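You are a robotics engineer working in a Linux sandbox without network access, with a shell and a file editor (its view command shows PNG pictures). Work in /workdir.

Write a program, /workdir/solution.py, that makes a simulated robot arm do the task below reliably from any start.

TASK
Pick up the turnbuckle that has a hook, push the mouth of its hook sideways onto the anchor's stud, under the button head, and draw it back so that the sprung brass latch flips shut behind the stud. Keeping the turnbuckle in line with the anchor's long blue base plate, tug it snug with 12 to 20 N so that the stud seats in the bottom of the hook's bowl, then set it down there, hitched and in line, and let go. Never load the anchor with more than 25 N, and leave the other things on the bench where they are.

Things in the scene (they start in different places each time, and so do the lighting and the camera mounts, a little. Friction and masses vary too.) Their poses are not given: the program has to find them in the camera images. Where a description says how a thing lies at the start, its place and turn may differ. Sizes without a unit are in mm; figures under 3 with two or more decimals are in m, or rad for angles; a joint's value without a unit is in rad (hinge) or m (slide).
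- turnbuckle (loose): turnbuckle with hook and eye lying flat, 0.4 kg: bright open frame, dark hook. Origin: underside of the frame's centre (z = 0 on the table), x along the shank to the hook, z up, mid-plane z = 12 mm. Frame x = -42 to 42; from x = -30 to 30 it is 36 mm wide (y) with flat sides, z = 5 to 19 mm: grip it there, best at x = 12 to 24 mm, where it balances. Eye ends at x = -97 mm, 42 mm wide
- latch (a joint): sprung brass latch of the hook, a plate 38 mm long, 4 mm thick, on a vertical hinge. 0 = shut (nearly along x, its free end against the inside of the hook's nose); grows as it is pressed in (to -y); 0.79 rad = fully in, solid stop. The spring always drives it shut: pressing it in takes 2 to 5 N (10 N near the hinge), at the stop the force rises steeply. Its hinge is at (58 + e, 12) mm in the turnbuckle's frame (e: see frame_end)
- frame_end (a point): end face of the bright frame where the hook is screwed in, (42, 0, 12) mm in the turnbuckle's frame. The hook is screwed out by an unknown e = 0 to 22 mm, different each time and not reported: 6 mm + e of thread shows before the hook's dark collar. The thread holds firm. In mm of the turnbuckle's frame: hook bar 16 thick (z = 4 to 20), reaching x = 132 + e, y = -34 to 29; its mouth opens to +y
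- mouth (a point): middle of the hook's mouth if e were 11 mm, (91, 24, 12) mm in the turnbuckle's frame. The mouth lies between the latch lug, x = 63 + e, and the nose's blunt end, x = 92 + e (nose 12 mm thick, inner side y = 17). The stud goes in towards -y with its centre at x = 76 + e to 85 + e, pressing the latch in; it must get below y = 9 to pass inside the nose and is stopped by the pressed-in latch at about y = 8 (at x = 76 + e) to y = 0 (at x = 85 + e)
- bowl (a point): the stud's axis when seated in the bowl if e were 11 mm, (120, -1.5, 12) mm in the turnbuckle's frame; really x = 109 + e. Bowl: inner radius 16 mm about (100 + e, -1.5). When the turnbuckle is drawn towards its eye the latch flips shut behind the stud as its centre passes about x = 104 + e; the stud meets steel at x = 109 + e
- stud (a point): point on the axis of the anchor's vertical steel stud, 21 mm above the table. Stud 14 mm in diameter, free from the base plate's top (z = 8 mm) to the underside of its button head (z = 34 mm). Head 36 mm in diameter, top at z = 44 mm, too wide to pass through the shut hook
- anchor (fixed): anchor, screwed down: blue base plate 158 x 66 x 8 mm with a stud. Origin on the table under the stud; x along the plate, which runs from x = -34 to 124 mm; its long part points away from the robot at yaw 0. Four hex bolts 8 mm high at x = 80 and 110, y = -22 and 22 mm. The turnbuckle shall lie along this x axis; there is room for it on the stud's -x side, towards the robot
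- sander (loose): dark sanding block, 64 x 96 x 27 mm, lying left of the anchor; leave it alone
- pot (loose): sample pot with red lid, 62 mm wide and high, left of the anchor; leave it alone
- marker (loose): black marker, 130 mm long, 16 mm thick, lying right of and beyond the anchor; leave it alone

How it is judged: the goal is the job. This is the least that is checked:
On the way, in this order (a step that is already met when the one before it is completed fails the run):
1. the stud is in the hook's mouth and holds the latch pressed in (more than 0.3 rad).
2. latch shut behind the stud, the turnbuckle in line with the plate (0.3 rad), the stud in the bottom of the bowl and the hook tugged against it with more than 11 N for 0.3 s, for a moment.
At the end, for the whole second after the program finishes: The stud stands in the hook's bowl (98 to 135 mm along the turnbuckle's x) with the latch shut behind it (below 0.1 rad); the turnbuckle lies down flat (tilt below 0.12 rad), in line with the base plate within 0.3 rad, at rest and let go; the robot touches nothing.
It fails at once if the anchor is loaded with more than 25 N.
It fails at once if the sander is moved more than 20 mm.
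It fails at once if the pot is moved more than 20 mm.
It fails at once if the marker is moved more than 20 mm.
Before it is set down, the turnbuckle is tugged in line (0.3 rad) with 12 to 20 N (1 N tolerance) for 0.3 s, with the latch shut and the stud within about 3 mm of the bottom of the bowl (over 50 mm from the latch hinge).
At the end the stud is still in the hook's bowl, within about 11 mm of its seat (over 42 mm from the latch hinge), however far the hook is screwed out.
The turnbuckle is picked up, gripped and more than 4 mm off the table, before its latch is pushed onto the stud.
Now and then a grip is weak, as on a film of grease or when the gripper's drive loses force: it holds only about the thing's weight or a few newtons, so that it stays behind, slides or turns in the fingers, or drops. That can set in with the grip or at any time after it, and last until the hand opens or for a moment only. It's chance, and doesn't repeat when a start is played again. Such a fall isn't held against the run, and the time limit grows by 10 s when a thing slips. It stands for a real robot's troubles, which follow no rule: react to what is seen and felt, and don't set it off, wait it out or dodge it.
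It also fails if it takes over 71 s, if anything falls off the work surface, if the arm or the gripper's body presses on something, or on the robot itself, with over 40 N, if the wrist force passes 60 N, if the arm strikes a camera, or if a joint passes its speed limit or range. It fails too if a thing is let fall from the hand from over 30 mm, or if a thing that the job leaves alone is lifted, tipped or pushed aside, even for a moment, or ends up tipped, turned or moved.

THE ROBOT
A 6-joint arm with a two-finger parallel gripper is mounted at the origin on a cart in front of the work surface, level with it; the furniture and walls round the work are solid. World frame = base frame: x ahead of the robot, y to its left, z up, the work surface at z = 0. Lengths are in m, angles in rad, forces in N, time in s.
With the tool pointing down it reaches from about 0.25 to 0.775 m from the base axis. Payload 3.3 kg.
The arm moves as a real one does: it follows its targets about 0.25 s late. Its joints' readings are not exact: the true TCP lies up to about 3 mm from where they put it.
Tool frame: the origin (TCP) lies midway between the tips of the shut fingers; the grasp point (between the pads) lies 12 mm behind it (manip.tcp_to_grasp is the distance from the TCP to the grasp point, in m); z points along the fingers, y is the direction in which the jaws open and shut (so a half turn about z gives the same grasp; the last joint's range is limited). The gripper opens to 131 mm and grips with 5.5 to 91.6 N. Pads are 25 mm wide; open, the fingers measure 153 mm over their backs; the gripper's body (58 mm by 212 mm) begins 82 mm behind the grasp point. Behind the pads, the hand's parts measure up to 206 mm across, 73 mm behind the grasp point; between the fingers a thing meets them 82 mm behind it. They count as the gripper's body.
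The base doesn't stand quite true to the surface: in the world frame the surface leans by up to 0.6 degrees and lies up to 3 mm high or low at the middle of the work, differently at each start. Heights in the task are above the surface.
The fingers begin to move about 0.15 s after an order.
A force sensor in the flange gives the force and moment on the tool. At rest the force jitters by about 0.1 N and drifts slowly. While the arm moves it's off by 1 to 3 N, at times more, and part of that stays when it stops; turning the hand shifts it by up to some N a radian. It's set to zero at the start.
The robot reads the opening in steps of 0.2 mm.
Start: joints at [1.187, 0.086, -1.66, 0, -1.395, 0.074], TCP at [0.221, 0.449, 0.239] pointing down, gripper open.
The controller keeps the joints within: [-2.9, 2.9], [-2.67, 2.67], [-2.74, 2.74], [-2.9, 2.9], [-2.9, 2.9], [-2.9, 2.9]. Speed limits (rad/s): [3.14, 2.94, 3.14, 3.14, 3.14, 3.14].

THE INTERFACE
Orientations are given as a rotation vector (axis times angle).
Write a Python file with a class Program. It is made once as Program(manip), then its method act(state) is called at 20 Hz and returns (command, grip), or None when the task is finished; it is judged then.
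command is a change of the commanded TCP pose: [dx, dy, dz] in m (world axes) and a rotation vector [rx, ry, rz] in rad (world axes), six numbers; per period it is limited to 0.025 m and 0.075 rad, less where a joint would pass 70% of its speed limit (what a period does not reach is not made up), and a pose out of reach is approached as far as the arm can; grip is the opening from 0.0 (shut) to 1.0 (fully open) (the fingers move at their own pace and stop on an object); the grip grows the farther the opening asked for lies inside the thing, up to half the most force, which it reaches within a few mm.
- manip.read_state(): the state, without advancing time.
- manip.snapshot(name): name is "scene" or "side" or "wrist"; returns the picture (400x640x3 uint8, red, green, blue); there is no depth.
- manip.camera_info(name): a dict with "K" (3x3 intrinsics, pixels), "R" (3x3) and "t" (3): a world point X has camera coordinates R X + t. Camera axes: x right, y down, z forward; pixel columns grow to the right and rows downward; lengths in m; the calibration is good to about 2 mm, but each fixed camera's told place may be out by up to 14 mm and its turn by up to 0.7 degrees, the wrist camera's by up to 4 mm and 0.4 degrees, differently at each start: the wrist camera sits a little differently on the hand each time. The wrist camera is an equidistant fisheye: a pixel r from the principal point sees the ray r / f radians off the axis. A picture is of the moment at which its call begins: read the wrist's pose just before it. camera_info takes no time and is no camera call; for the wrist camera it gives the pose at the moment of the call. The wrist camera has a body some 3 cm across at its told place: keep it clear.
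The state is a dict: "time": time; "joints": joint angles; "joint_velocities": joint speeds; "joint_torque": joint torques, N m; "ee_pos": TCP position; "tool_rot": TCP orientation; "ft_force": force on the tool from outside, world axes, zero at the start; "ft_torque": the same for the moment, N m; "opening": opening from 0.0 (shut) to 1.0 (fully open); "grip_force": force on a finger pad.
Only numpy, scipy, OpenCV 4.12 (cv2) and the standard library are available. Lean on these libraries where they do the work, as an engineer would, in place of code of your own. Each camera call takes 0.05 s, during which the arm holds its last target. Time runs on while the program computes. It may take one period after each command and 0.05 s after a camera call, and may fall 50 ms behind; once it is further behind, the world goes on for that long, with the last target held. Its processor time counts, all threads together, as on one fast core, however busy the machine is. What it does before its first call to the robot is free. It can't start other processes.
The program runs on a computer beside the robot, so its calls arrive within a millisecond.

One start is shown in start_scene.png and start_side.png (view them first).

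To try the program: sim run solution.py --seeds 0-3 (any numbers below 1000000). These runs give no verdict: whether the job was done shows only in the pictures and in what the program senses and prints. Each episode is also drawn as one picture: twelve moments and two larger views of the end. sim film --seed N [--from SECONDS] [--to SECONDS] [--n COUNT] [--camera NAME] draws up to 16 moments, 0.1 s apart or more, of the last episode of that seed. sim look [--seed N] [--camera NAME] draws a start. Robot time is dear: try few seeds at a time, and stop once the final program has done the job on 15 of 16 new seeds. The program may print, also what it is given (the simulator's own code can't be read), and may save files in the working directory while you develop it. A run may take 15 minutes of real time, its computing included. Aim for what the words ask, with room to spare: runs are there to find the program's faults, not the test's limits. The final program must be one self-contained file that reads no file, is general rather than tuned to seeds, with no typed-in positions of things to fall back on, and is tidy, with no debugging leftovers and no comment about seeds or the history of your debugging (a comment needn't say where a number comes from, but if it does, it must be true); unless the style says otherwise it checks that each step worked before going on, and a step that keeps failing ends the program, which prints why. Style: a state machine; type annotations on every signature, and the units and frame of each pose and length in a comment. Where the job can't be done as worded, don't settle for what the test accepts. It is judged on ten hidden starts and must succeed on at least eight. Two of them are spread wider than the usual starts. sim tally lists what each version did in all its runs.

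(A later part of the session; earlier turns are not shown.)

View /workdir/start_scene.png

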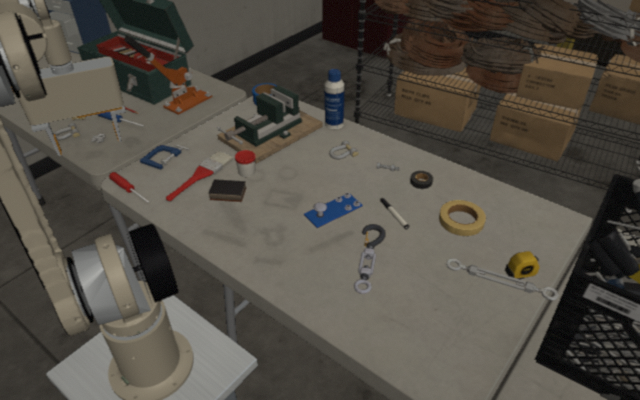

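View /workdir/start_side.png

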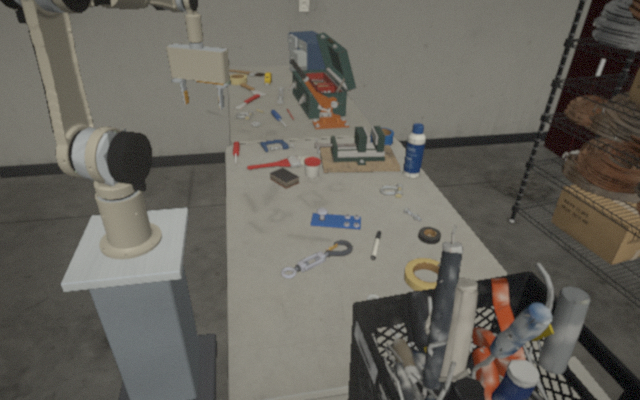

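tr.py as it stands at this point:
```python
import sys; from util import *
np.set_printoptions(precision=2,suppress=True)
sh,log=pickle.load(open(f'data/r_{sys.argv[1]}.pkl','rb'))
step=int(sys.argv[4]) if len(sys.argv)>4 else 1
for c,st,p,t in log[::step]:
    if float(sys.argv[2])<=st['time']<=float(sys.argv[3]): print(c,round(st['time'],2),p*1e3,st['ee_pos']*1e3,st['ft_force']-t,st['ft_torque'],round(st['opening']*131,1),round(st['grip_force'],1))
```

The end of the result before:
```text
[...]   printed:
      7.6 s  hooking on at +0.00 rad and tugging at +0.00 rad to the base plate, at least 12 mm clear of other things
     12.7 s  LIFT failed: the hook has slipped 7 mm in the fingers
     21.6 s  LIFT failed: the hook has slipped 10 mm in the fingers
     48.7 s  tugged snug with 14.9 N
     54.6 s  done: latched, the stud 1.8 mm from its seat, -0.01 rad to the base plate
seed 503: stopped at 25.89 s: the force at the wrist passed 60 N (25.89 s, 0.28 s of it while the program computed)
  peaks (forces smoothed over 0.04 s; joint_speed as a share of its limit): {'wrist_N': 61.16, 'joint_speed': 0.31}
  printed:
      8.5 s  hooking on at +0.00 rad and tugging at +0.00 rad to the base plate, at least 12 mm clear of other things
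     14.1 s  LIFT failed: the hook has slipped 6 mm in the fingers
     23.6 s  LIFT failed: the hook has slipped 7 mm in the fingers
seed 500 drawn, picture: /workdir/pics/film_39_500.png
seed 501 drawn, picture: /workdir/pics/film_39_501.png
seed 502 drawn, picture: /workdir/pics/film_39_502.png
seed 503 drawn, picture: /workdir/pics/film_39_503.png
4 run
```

```bash
cd /workdir; sim film --seed 503 --from 22.6 --to 25.9 --n 16 --camera wrist; sim film --seed 503 --from 12.8 --to 18 --n 16 --camera wrist;  sim film --seed 501 --from 4 --to 37 --n 12 --camera wrist
```

View /workdir/pics/film_39_503.png

```text
picture: /workdir/pics/part_2_503.png
picture: /workdir/pics/part_3_503.png
picture: /workdir/pics/part_4_501.png
```

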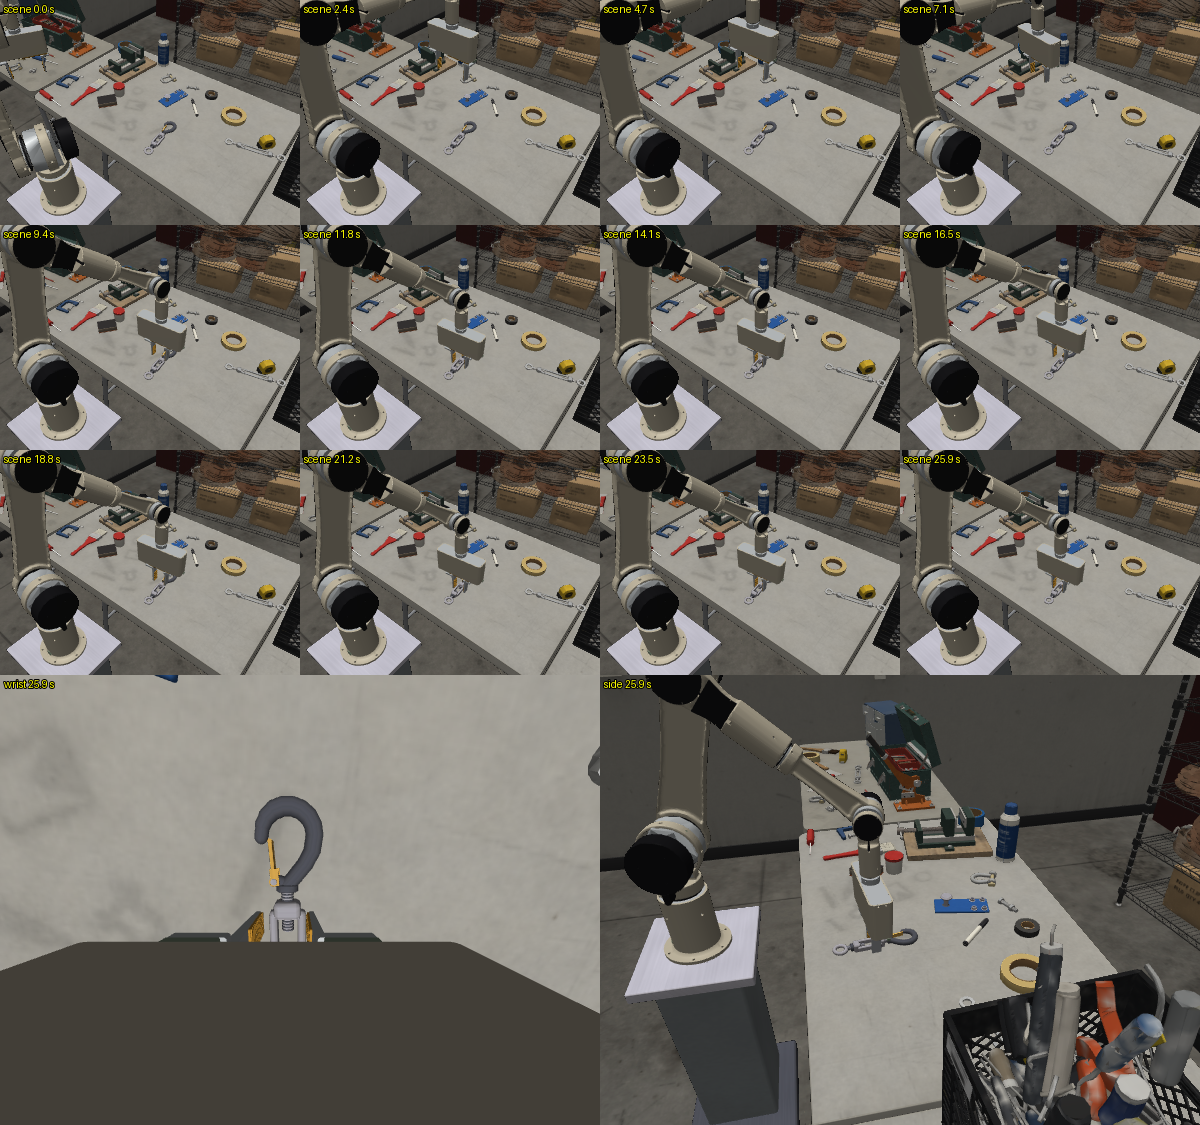

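View /workdir/pics/part_2_503.png

View /workdir/pics/part_4_501.png

```bash
cd /workdir; python3 tr.py 26 13.0 16.4; echo; python3 tr.py 8 11.0 13.3
```

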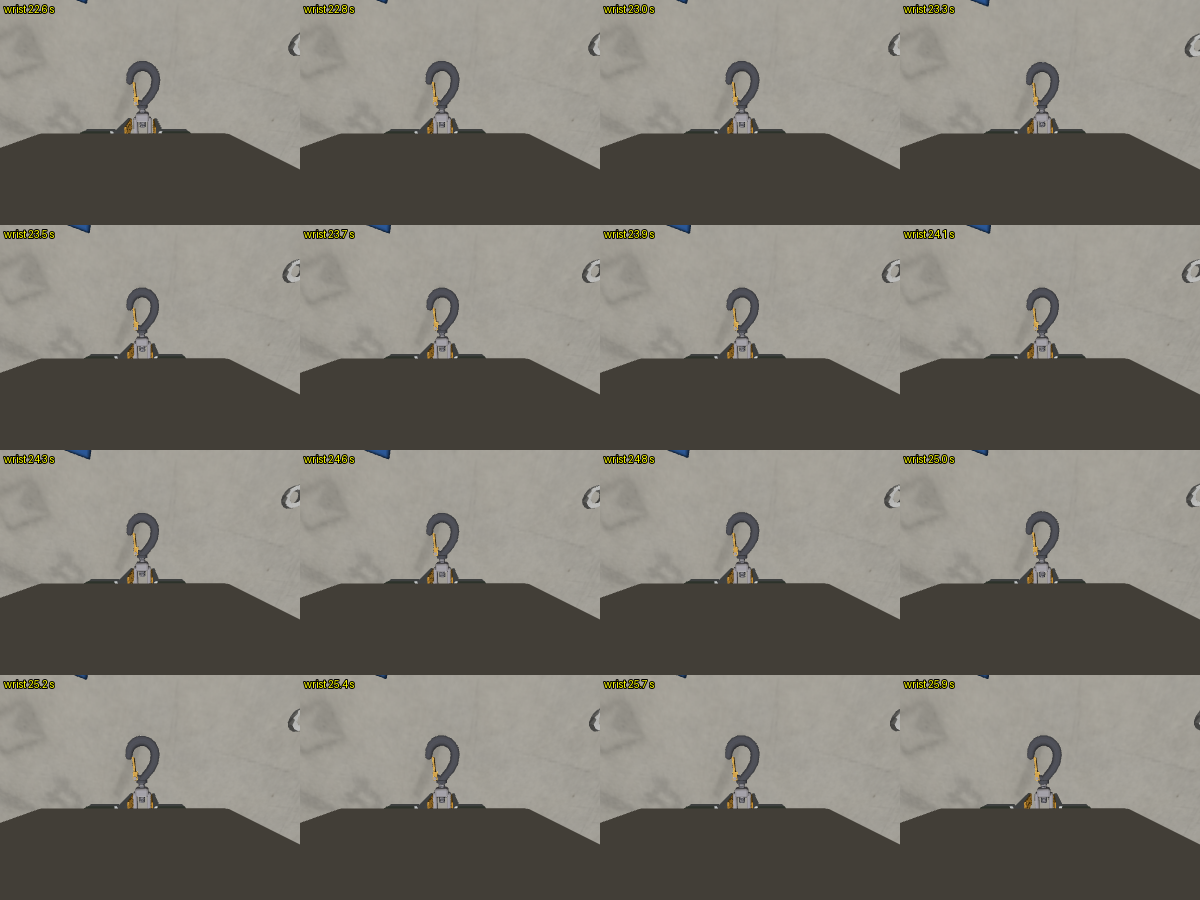

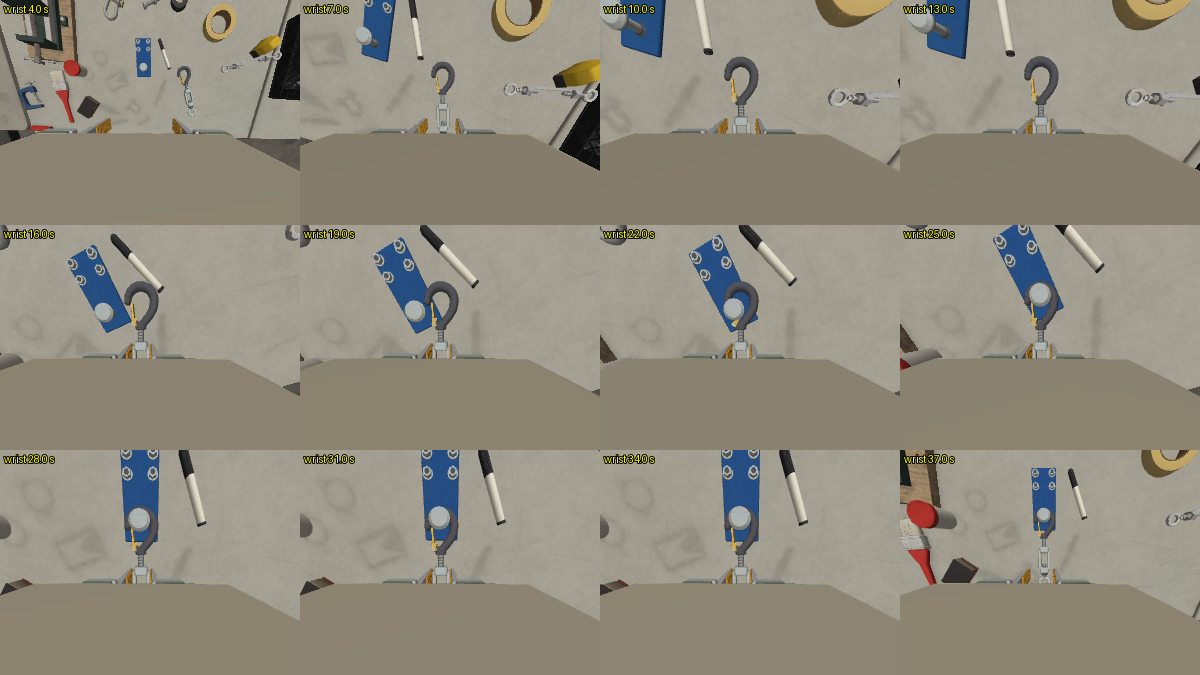

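```text
LIFT 13.02 [ 561.32 -143.32    2.7 ] [ 560.46 -142.8     2.15] [-0.66 -0.04 -2.15] [ 0.07  0.07 -0.02] 35.7 45.8
LIFT 13.12 [ 561.32 -143.32    3.44] [ 560.64 -142.84    2.25] [-0.7  -0.17 -4.4 ] [-0.01  0.07 -0.04] 35.7 45.8
LIFT 13.17 [ 561.32 -143.32    4.48] [ 560.76 -142.86    2.33] [-0.31 -0.15 -4.6 ] [-0.01  0.08 -0.04] 35.7 45.8
LIFT 13.22 [ 561.32 -143.32    5.67] [ 560.91 -142.89    2.43] [-0.23 -0.11 -4.16] [-0.01  0.08 -0.04] 35.7 45.8
LIFT 13.27 [ 561.32 -143.32    6.87] [ 561.1  -142.92    2.61] [-0.22 -0.32 -4.39] [-0.01  0.08 -0.04] 35.7 45.8
LIFT 13.37 [ 561.32 -143.32    7.91] [ 561.25 -142.95    3.7 ] [-0.56 -0.11 -4.75] [-0.01  0.09 -0.04] 35.7 45.8
LIFT 13.42 [ 561.32 -143.32    8.64] [ 561.32 -142.96    4.44] [-0.19 -0.01 -5.3 ] [ 0.    0.08 -0.04] 35.7 45.8
LIFT 13.47 [ 561.32 -143.32    8.92] [ 561.42 -142.98    5.23] [-0.01 -0.16 -5.12] [ 0.01  0.03 -0.05] 35.7 45.8
LIFT 13.52 [ 561.32 -143.32    8.92] [ 561.48 -142.99    6.06] [-0.1   0.03 -4.7 ] [ 0.01  0.06 -0.03] 35.7 45.8
LIFT 13.62 [ 561.32 -143.32    8.92] [ 561.6  -143.02    7.66] [-0.29  0.16 -4.33] [ 0.01  0.07 -0.04] 35.7 45.8
LIFT 13.67 [ 561.32 -143.32    8.92] [ 561.65 -143.02    8.26] [-0.59  0.1  -4.07] [ 0.    0.06 -0.04] 35.7 45.8
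LIFT 13.72 [ 561.32 -143.32    8.92] [ 561.65 -143.03    8.66] [-0.33  0.12 -4.06] [ 0.01  0.06 -0.05] 35.7 45.8
RECOVER 13.77 [ 561.32 -143.32    8.92] [ 561.61 -143.02    8.9 ] [-0.32 -0.43 -4.38] [ 0.01  0.06 -0.04] 35.7 45.8
RECOVER 13.87 [ 561.32 -143.32    8.92] [ 561.5  -142.99    9.09] [-0.37 -0.04 -4.41] [ 0.01  0.06 -0.04] 35.7 45.8
RECOVER 13.92 [ 561.32 -143.32    8.62] [ 561.45 -142.99    9.13] [-0.41 -0.23 -4.26] [ 0.01  0.06 -0.04] 35.7 45.8
RECOVER 13.97 [ 561.32 -143.32    8.32] [ 561.43 -142.98    9.16] [-0.64 -0.3  -4.62] [ 0.01  0.06 -0.03] 35.7 45.8
RECOVER 14.02 [ 561.32 -143.32    8.02] [ 561.42 -142.98    9.18] [-0.33 -0.33 -4.51] [ 0.01  0.06 -0.04] 35.7 45.8
RECOVER 14.07 [ 561.32 -143.32    7.72] [ 561.43 -142.98    9.18] [-0.27 -0.21 -4.44] [ 0.01  0.07 -0.03] 35.7 45.8
RECOVER 14.12 [ 561.32 -143.32    7.42] [ 561.43 -142.99    9.18] [-0.09 -0.38 -4.51] [ 0.01  0.07 -0.03] 35.7 45.8
RECOVER 14.17 [ 561.32 -143.32    7.12] [ 561.43 -142.98    9.18] [-0.29 -0.18 -4.22] [ 0.01  0.06 -0.04] 35.7 45.8
RECOVER 14.22 [ 561.32 -143.32    6.82] [ 561.42 -142.98    9.18] [-0.38 -0.07 -4.4 ] [ 0.01  0.07 -0.03] 35.7 45.8
RECOVER 14.27 [ 561.32 -143.32    6.52] [ 561.43 -142.98    9.18] [-0.43 -0.25 -4.38] [ 0.01  0.06 -0.04] 35.7 45.8
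RECOVER 14.32 [ 561.32 -143.32    6.22] [ 561.43 -142.98    9.18] [-0.39 -0.16 -4.54] [ 0.01  0.06 -0.04] 35.7 45.8
RECOVER 14.37 [ 561.32 -143.32    5.92] [ 561.43 -142.98    9.18] [-0.29 -0.29 -4.55] [ 0.    0.07 -0.03] 35.7 45.8
RECOVER 14.42 [ 561.32 -143.32    5.62] [ 561.42 -142.98    9.18] [-0.27 -0.28 -4.35] [ 0.01  0.06 -0.04] 35.7 45.8
RECOVER 14.47 [ 561.32 -143.32    5.32] [ 561.43 -142.98    9.18] [-0.26 -0.13 -4.7 ] [ 0.    0.06 -0.03] 35.7 45.8
RECOVER 14.52 [ 561.32 -143.32    5.02] [ 561.43 -142.98    9.18] [-0.25 -0.23 -4.39] [ 0.01  0.07 -0.03] 35.7 45.8
RECOVER 14.57 [ 561.32 -143.32    4.72] [ 561.69 -143.03    9.18] [-0.32 -0.06 -4.46] [ 0.02  0.09 -0.03] 35.7 45.8
RECOVER 14.62 [ 561.32 -143.32    4.42] [ 562.17 -143.12    9.09] [-0.11 -0.59 -4.55] [ 0.01  0.05 -0.03] 35.7 45.8
RECOVER 14.67 [ 561.32 -143.32    4.12] [ 562.43 -143.17    8.74] [-0.56  0.04 -3.35] [ 0.05  0.01 -0.03] 35.7 45.8
RECOVER 14.72 [ 561.32 -143.32    3.82] [ 562.51 -143.19    8.19] [-0.75 -0.29 -3.23] [ 0.04  0.02 -0.04] 35.7 45.8
RECOVER 14.77 [ 561.32 -143.32    3.52] [ 562.51 -143.19    7.57] [-0.51 -0.27 -3.31] [ 0.03  0.02 -0.05] 35.7 45.8
RECOVER 14.82 [ 561.32 -143.32    3.22] [ 562.52 -143.19    6.95] [-0.77  0.02 -2.96] [ 0.02  0.02 -0.05] 35.7 45.8
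RECOVER 14.87 [ 561.32 -143.32    2.92] [ 562.52 -143.19    6.4 ] [-0.77 -0.22 -3.32] [ 0.02  0.02 -0.04] 35.7 45.8
RECOVER 14.92 [ 561.32 -143.32    2.62] [ 562.54 -143.2     5.92] [-0.86 -0.16 -2.78] [ 0.02  0.03 -0.04] 35.7 45.8
RECOVER 14.97 [ 561.32 -143.32    2.32] [ 562.59 -143.2     5.51] [-0.63 -0.27 -2.91] [ 0.03  0.03 -0.03] 35.7 45.8
RECOVER 15.02 [ 561.32 -143.32    2.02] [ 562.65 -143.22    5.17] [-0.41 -0.09 -2.84] [ 0.03  0.02 -0.02] 35.7 45.8
RECOVER 15.07 [ 561.32 -143.32    1.72] [ 562.73 -143.23    4.85] [-0.48  0.09 -2.47] [ 0.03  0.02 -0.02] 35.7 45.8
RECOVER 15.12 [ 561.32 -143.32    1.42] [ 562.78 -143.25    4.63] [-1.32 -0.04  1.71] [ 0.03  0.21 -0.02] 35.7 45.8
RECOVER 15.17 [ 561.32 -143.32    1.12] [ 562.81 -143.25    4.47] [-1.57 -0.02  1.69] [ 0.02  0.22 -0.03] 35.7 45.8
RECOVER 15.22 [ 561.32 -143.32    0.82] [ 562.85 -143.27    4.22] [-1.25 -0.16  1.7 ] [-0.06  0.19 -0.03] 35.7 45.8
RECOVER 15.27 [ 561.32 -143.32    0.52] [ 562.76 -143.26    3.81] [-0.6  -0.68  1.38] [-0.16  0.1  -0.06] 35.7 45.8
RECOVER 15.32 [ 561.32 -143.32    0.22] [ 562.62 -143.23    3.31] [-0.43 -1.32  1.34] [-0.21  0.03 -0.06] 35.7 45.8
RECOVER 15.37 [ 561.32 -143.32    3.07] [ 562.62 -143.24    3.07] [-0.35 -0.82  8.43] [-0.14  0.05 -0.05] 35.7 45.8
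RECOVER 15.42 [ 561.32 -143.32    3.07] [ 562.64 -143.23    2.99] [-1.06 -0.33  8.5 ] [ 0.01  0.23 -0.06] 35.7 45.8
RECOVER 15.47 [ 561.32 -143.32    3.07] [ 562.66 -143.23    2.93] [-0.99  0.25  8.88] [ 0.08  0.21 -0.05] 35.7 45.8
RECOVER 15.52 [ 561.32 -143.32    3.07] [ 562.66 -143.23    2.93] [-1.    0.04  8.66] [ 0.08  0.21 -0.05] 35.7 45.8
RECOVER 15.57 [ 561.32 -143.32    3.07] [ 562.66 -143.23    2.93] [-0.76  0.36  8.52] [ 0.07  0.21 -0.05] 35.7 45.8
RECOVER 15.62 [ 561.32 -143.32    3.07] [ 562.51 -143.19    2.8 ] [ 0.76 -0.31  0.85] [-0.02 -0.04 -0.03] 40.8 0.0
RECOVER 15.67 [ 561.32 -143.32    3.07] [ 562.3  -143.15    2.66] [0.23 0.01 0.43] [ 0.01 -0.   -0.03] 45.5 0.0
RECOVER 15.72 [ 561.32 -143.32    3.07] [ 562.16 -143.12    2.56] [ 0.06  0.08 -0.02] [ 0.01  0.01 -0.03] 47.0 0.0
RECOVER 15.77 [ 561.32 -143.32    3.07] [ 562.1  -143.12    2.53] [-0.02  0.11  0.13] [-0.    0.02 -0.04] 47.7 0.0
RECOVER 15.82 [ 561.32 -143.32    3.07] [ 562.09 -143.11    2.52] [-0.33  0.07  0.19] [-0.01  0.02 -0.03] 47.8 0.0
RECOVER 15.87 [ 561.32 -143.32    3.07] [ 562.09 -143.11    2.52] [-0.16  0.08  0.21] [-0.01  0.02 -0.03] 48.0 0.0
RECOVER 15.92 [ 561.32 -143.32    3.51] [ 562.09 -143.12    2.52] [-0.21  0.35  0.27] [-0.    0.02 -0.04] 48.0 0.0
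RECOVER 15.97 [ 561.32 -143.32    4.75] [ 562.09 -143.11    2.52] [-0.2   0.24  0.17] [-0.    0.02 -0.04] 48.0 0.0
RECOVER 16.02 [ 561.32 -143.32    6.72] [ 562.09 -143.12    2.52] [-0.21  0.08  0.26] [-0.01  0.02 -0.04] 48.0 0.0
RECOVER 16.07 [ 561.32 -143.32    9.31] [ 561.89 -143.08    2.52] [ 0.24 -0.36 -0.13] [-0.    0.   -0.04] 48.0 0.0
RECOVER 16.12 [ 561.32 -143.32   12.45] [ 561.37 -142.98    2.52] [ 0.35 -0.19  0.43] [ 0.01  0.01 -0.04] 48.0 0.0
RECOVER 16.17 [ 561.32 -143.32   16.03] [ 560.76 -142.86    2.65] [ 0.13  0.06 -0.79] [ 0.    0.01 -0.04] 48.0 0.0
RECOVER 16.22 [ 561.32 -143.32   19.98] [ 560.22 -142.76    3.41] [-0.56  0.21 -0.84] [ 0.02 -0.   -0.03] 48.0 0.0
RECOVER 16.27 [ 561.32 -143.32   24.19] [ 559.74 -142.67    4.93] [-0.51 -0.16 -0.24] [ 0.02 -0.   -0.04] 48.0 0.0
RECOVER 16.32 [ 561.32 -143.32   28.59] [ 559.27 -142.58    7.09] [ 0.02 -0.57 -0.88] [ 0.01 -0.01 -0.03] 48.0 0.0
RECOVER 16.37 [ 561.32 -143.32   33.07] [ 558.72 -142.48    9.73] [-0.32 -0.47 -0.21] [ 0.02 -0.01 -0.03] 48.0 0.0

LIFT 11.07 [ 522.72 -239.41    3.67] [ 522.12 -238.82    1.92] [-0.2  -0.31 -4.61] [ 0.02  0.08 -0.04] 35.7 45.8
LIFT 11.12 [ 522.72 -239.41    5.18] [ 522.11 -238.82    1.96] [ 0.2   0.02 -4.64] [ 0.02  0.08 -0.05] 35.7 45.8
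LIFT 11.18 [ 522.72 -239.41    6.68] [ 522.14 -238.83    2.02] [-0.05 -0.14 -4.72] [ 0.01  0.06 -0.05] 35.7 45.8
LIFT 11.22 [ 522.72 -239.41    7.85] [ 522.15 -238.83    2.27] [ 0.03  0.15 -4.79] [ 0.02  0.07 -0.05] 35.7 45.8
LIFT 11.32 [ 522.72 -239.41    8.31] [ 522.33 -238.9     3.79] [ 0.05  0.04 -4.87] [ 0.02  0.07 -0.04] 35.7 45.8
LIFT 11.38 [ 522.72 -239.41    8.31] [ 522.54 -238.98    4.81] [ 0.29 -0.65 -4.75] [ 0.01  0.06 -0.04] 35.7 45.8
LIFT 11.43 [ 522.72 -239.41    8.31] [ 522.74 -239.05    5.82] [-0.12  0.24 -4.83] [ 0.02  0.06 -0.05] 35.7 45.8
LIFT 11.47 [ 522.72 -239.41    8.31] [ 522.89 -239.12    6.74] [ 0.06 -0.08 -4.29] [ 0.01  0.   -0.01] 35.7 37.9
LIFT 11.57 [ 522.72 -239.41    8.31] [ 523.13 -239.2     8.02] [-0.09 -0.03 -4.67] [ 0.02  0.01 -0.04] 35.7 45.8
LIFT 11.62 [ 522.72 -239.41    8.31] [ 523.06 -239.18    8.28] [ 0.26 -0.07 -4.67] [ 0.01  0.05 -0.05] 35.7 45.8
RECOVER 11.68 [ 522.72 -239.41    8.31] [ 522.93 -239.13    8.38] [ 0.21 -0.46 -4.74] [ 0.01  0.06 -0.04] 35.7 45.8
RECOVER 11.78 [ 522.72 -239.41    8.01] [ 522.8  -239.08    8.45] [ 0.11 -0.22 -4.6 ] [ 0.01  0.07 -0.04] 35.7 45.8
RECOVER 11.82 [ 522.72 -239.41    7.71] [ 522.77 -239.07    8.48] [ 0.05 -0.43 -4.98] [ 0.02  0.07 -0.05] 35.7 45.8
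RECOVER 11.88 [ 522.72 -239.41    7.41] [ 522.76 -239.07    8.5 ] [ 0.17 -0.14 -4.69] [ 0.01  0.07 -0.04] 35.7 45.8
RECOVER 11.93 [ 522.72 -239.41    7.11] [ 522.76 -239.06    8.5 ] [-0.11 -0.24 -4.7 ] [ 0.02  0.08 -0.04] 35.7 45.8
RECOVER 11.97 [ 522.72 -239.41    6.81] [ 522.76 -239.07    8.5 ] [-0.08 -0.44 -4.76] [ 0.02  0.07 -0.05] 35.7 45.8
RECOVER 12.03 [ 522.72 -239.41    6.51] [ 522.76 -239.06    8.5 ] [-0.13 -0.31 -4.87] [ 0.01  0.06 -0.05] 35.7 45.8
RECOVER 12.07 [ 522.72 -239.41    6.21] [ 522.76 -239.06    8.5 ] [-0.13 -0.32 -4.93] [ 0.01  0.07 -0.05] 35.7 45.8
RECOVER 12.12 [ 522.72 -239.41    5.91] [ 522.76 -239.07    8.5 ] [-0.18 -0.49 -4.85] [ 0.01  0.06 -0.03] 35.7 45.8
RECOVER 12.18 [ 522.72 -239.41    5.61] [ 522.76 -239.07    8.5 ] [-0.07 -0.32 -4.72] [ 0.02  0.06 -0.04] 35.7 45.8
RECOVER 12.22 [ 522.72 -239.41    5.31] [ 522.76 -239.06    8.5 ] [ 0.18 -0.03 -4.85] [ 0.02  0.06 -0.03] 35.7 45.8
RECOVER 12.28 [ 522.72 -239.41    5.01] [ 522.76 -239.06    8.5 ] [-0.1  -0.53 -4.72] [ 0.01  0.06 -0.05] 35.7 45.8
RECOVER 12.32 [ 522.72 -239.41    4.71] [ 522.76 -239.06    8.5 ] [-0.01 -0.18 -4.86] [ 0.01  0.07 -0.04] 35.7 45.8
RECOVER 12.38 [ 522.72 -239.41    4.41] [ 522.76 -239.07    8.5 ] [ 0.1  -0.34 -4.65] [ 0.02  0.08 -0.04] 35.7 45.8
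RECOVER 12.43 [ 522.72 -239.41    4.11] [ 523.06 -239.18    8.5 ] [-0.26 -0.27 -4.82] [ 0.02  0.07 -0.04] 35.7 45.8
RECOVER 12.47 [ 522.72 -239.41    3.81] [ 523.53 -239.36    8.43] [ 0.36 -0.32 -4.1 ] [ 0.01  0.05 -0.04] 35.7 45.8
RECOVER 12.53 [ 522.72 -239.41    3.51] [ 523.77 -239.45    8.08] [-0.   -0.29 -4.49] [ 0.01  0.06 -0.05] 35.7 45.8
RECOVER 12.57 [ 522.72 -239.41    3.21] [ 523.82 -239.47    7.53] [-0.23  0.   -3.93] [ 0.02  0.02 -0.04] 35.7 45.8
RECOVER 12.62 [ 522.72 -239.41    7.09] [ 523.79 -239.48    7.09] [-2.36  0.93 10.17] [ 0.17  0.39 -0.03] 35.7 45.8
RECOVER 12.68 [ 522.72 -239.41    7.09] [ 523.73 -239.47    6.98] [-3.79  0.89 15.13] [ 0.19  0.55 -0.03] 35.7 45.8
RECOVER 12.72 [ 522.72 -239.41    7.09] [ 523.73 -239.46    6.98] [-3.52  0.98 14.93] [ 0.2   0.55 -0.03] 35.7 45.8
RECOVER 12.78 [ 522.72 -239.41    7.09] [ 523.73 -239.47    6.98] [-3.56  1.02 14.65] [ 0.19  0.54 -0.04] 35.7 45.8
RECOVER 12.82 [ 522.72 -239.41    7.09] [ 523.73 -239.47    6.98] [-3.66  0.8  14.76] [ 0.2   0.55 -0.04] 35.7 45.8
RECOVER 12.88 [ 522.72 -239.41    7.09] [ 523.75 -239.45    6.89] [ 1.51 -0.97  0.36] [-0.07 -0.13 -0.04] 40.7 0.0
RECOVER 12.93 [ 522.72 -239.41    7.09] [ 523.71 -239.43    6.87] [ 0.6  -0.06 -0.23] [-0.01 -0.04 -0.04] 50.0 0.0
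RECOVER 12.97 [ 522.72 -239.41    7.09] [ 523.7  -239.42    6.86] [ 0.44 -0.12 -0.52] [-0.   -0.03 -0.05] 56.6 0.0
RECOVER 13.03 [ 522.72 -239.41    7.09] [ 523.7  -239.42    6.86] [ 0.55 -0.26 -0.66] [ 0.   -0.02 -0.05] 58.7 0.0
RECOVER 13.07 [ 522.72 -239.41    7.09] [ 523.69 -239.43    6.85] [ 0.08  0.07 -0.62] [ 0.   -0.   -0.04] 59.5 0.0
RECOVER 13.12 [ 522.72 -239.41    7.09] [ 523.69 -239.42    6.85] [ 0.28 -0.19 -0.94] [ 0.    0.   -0.05] 59.8 0.0
RECOVER 13.18 [ 522.72 -239.41    7.09] [ 523.69 -239.42    6.85] [ 0.06 -0.01 -0.77] [-0.   -0.   -0.04] 60.0 0.0
RECOVER 13.22 [ 522.72 -239.41    7.09] [ 523.68 -239.42    6.85] [ 0.12 -0.06 -0.82] [ 0.   -0.   -0.05] 60.0 0.0
RECOVER 13.28 [ 522.72 -239.41    8.77] [ 523.69 -239.42    6.85] [ 0.06 -0.04 -0.93] [ 0.   -0.   -0.05] 60.0 0.0
```

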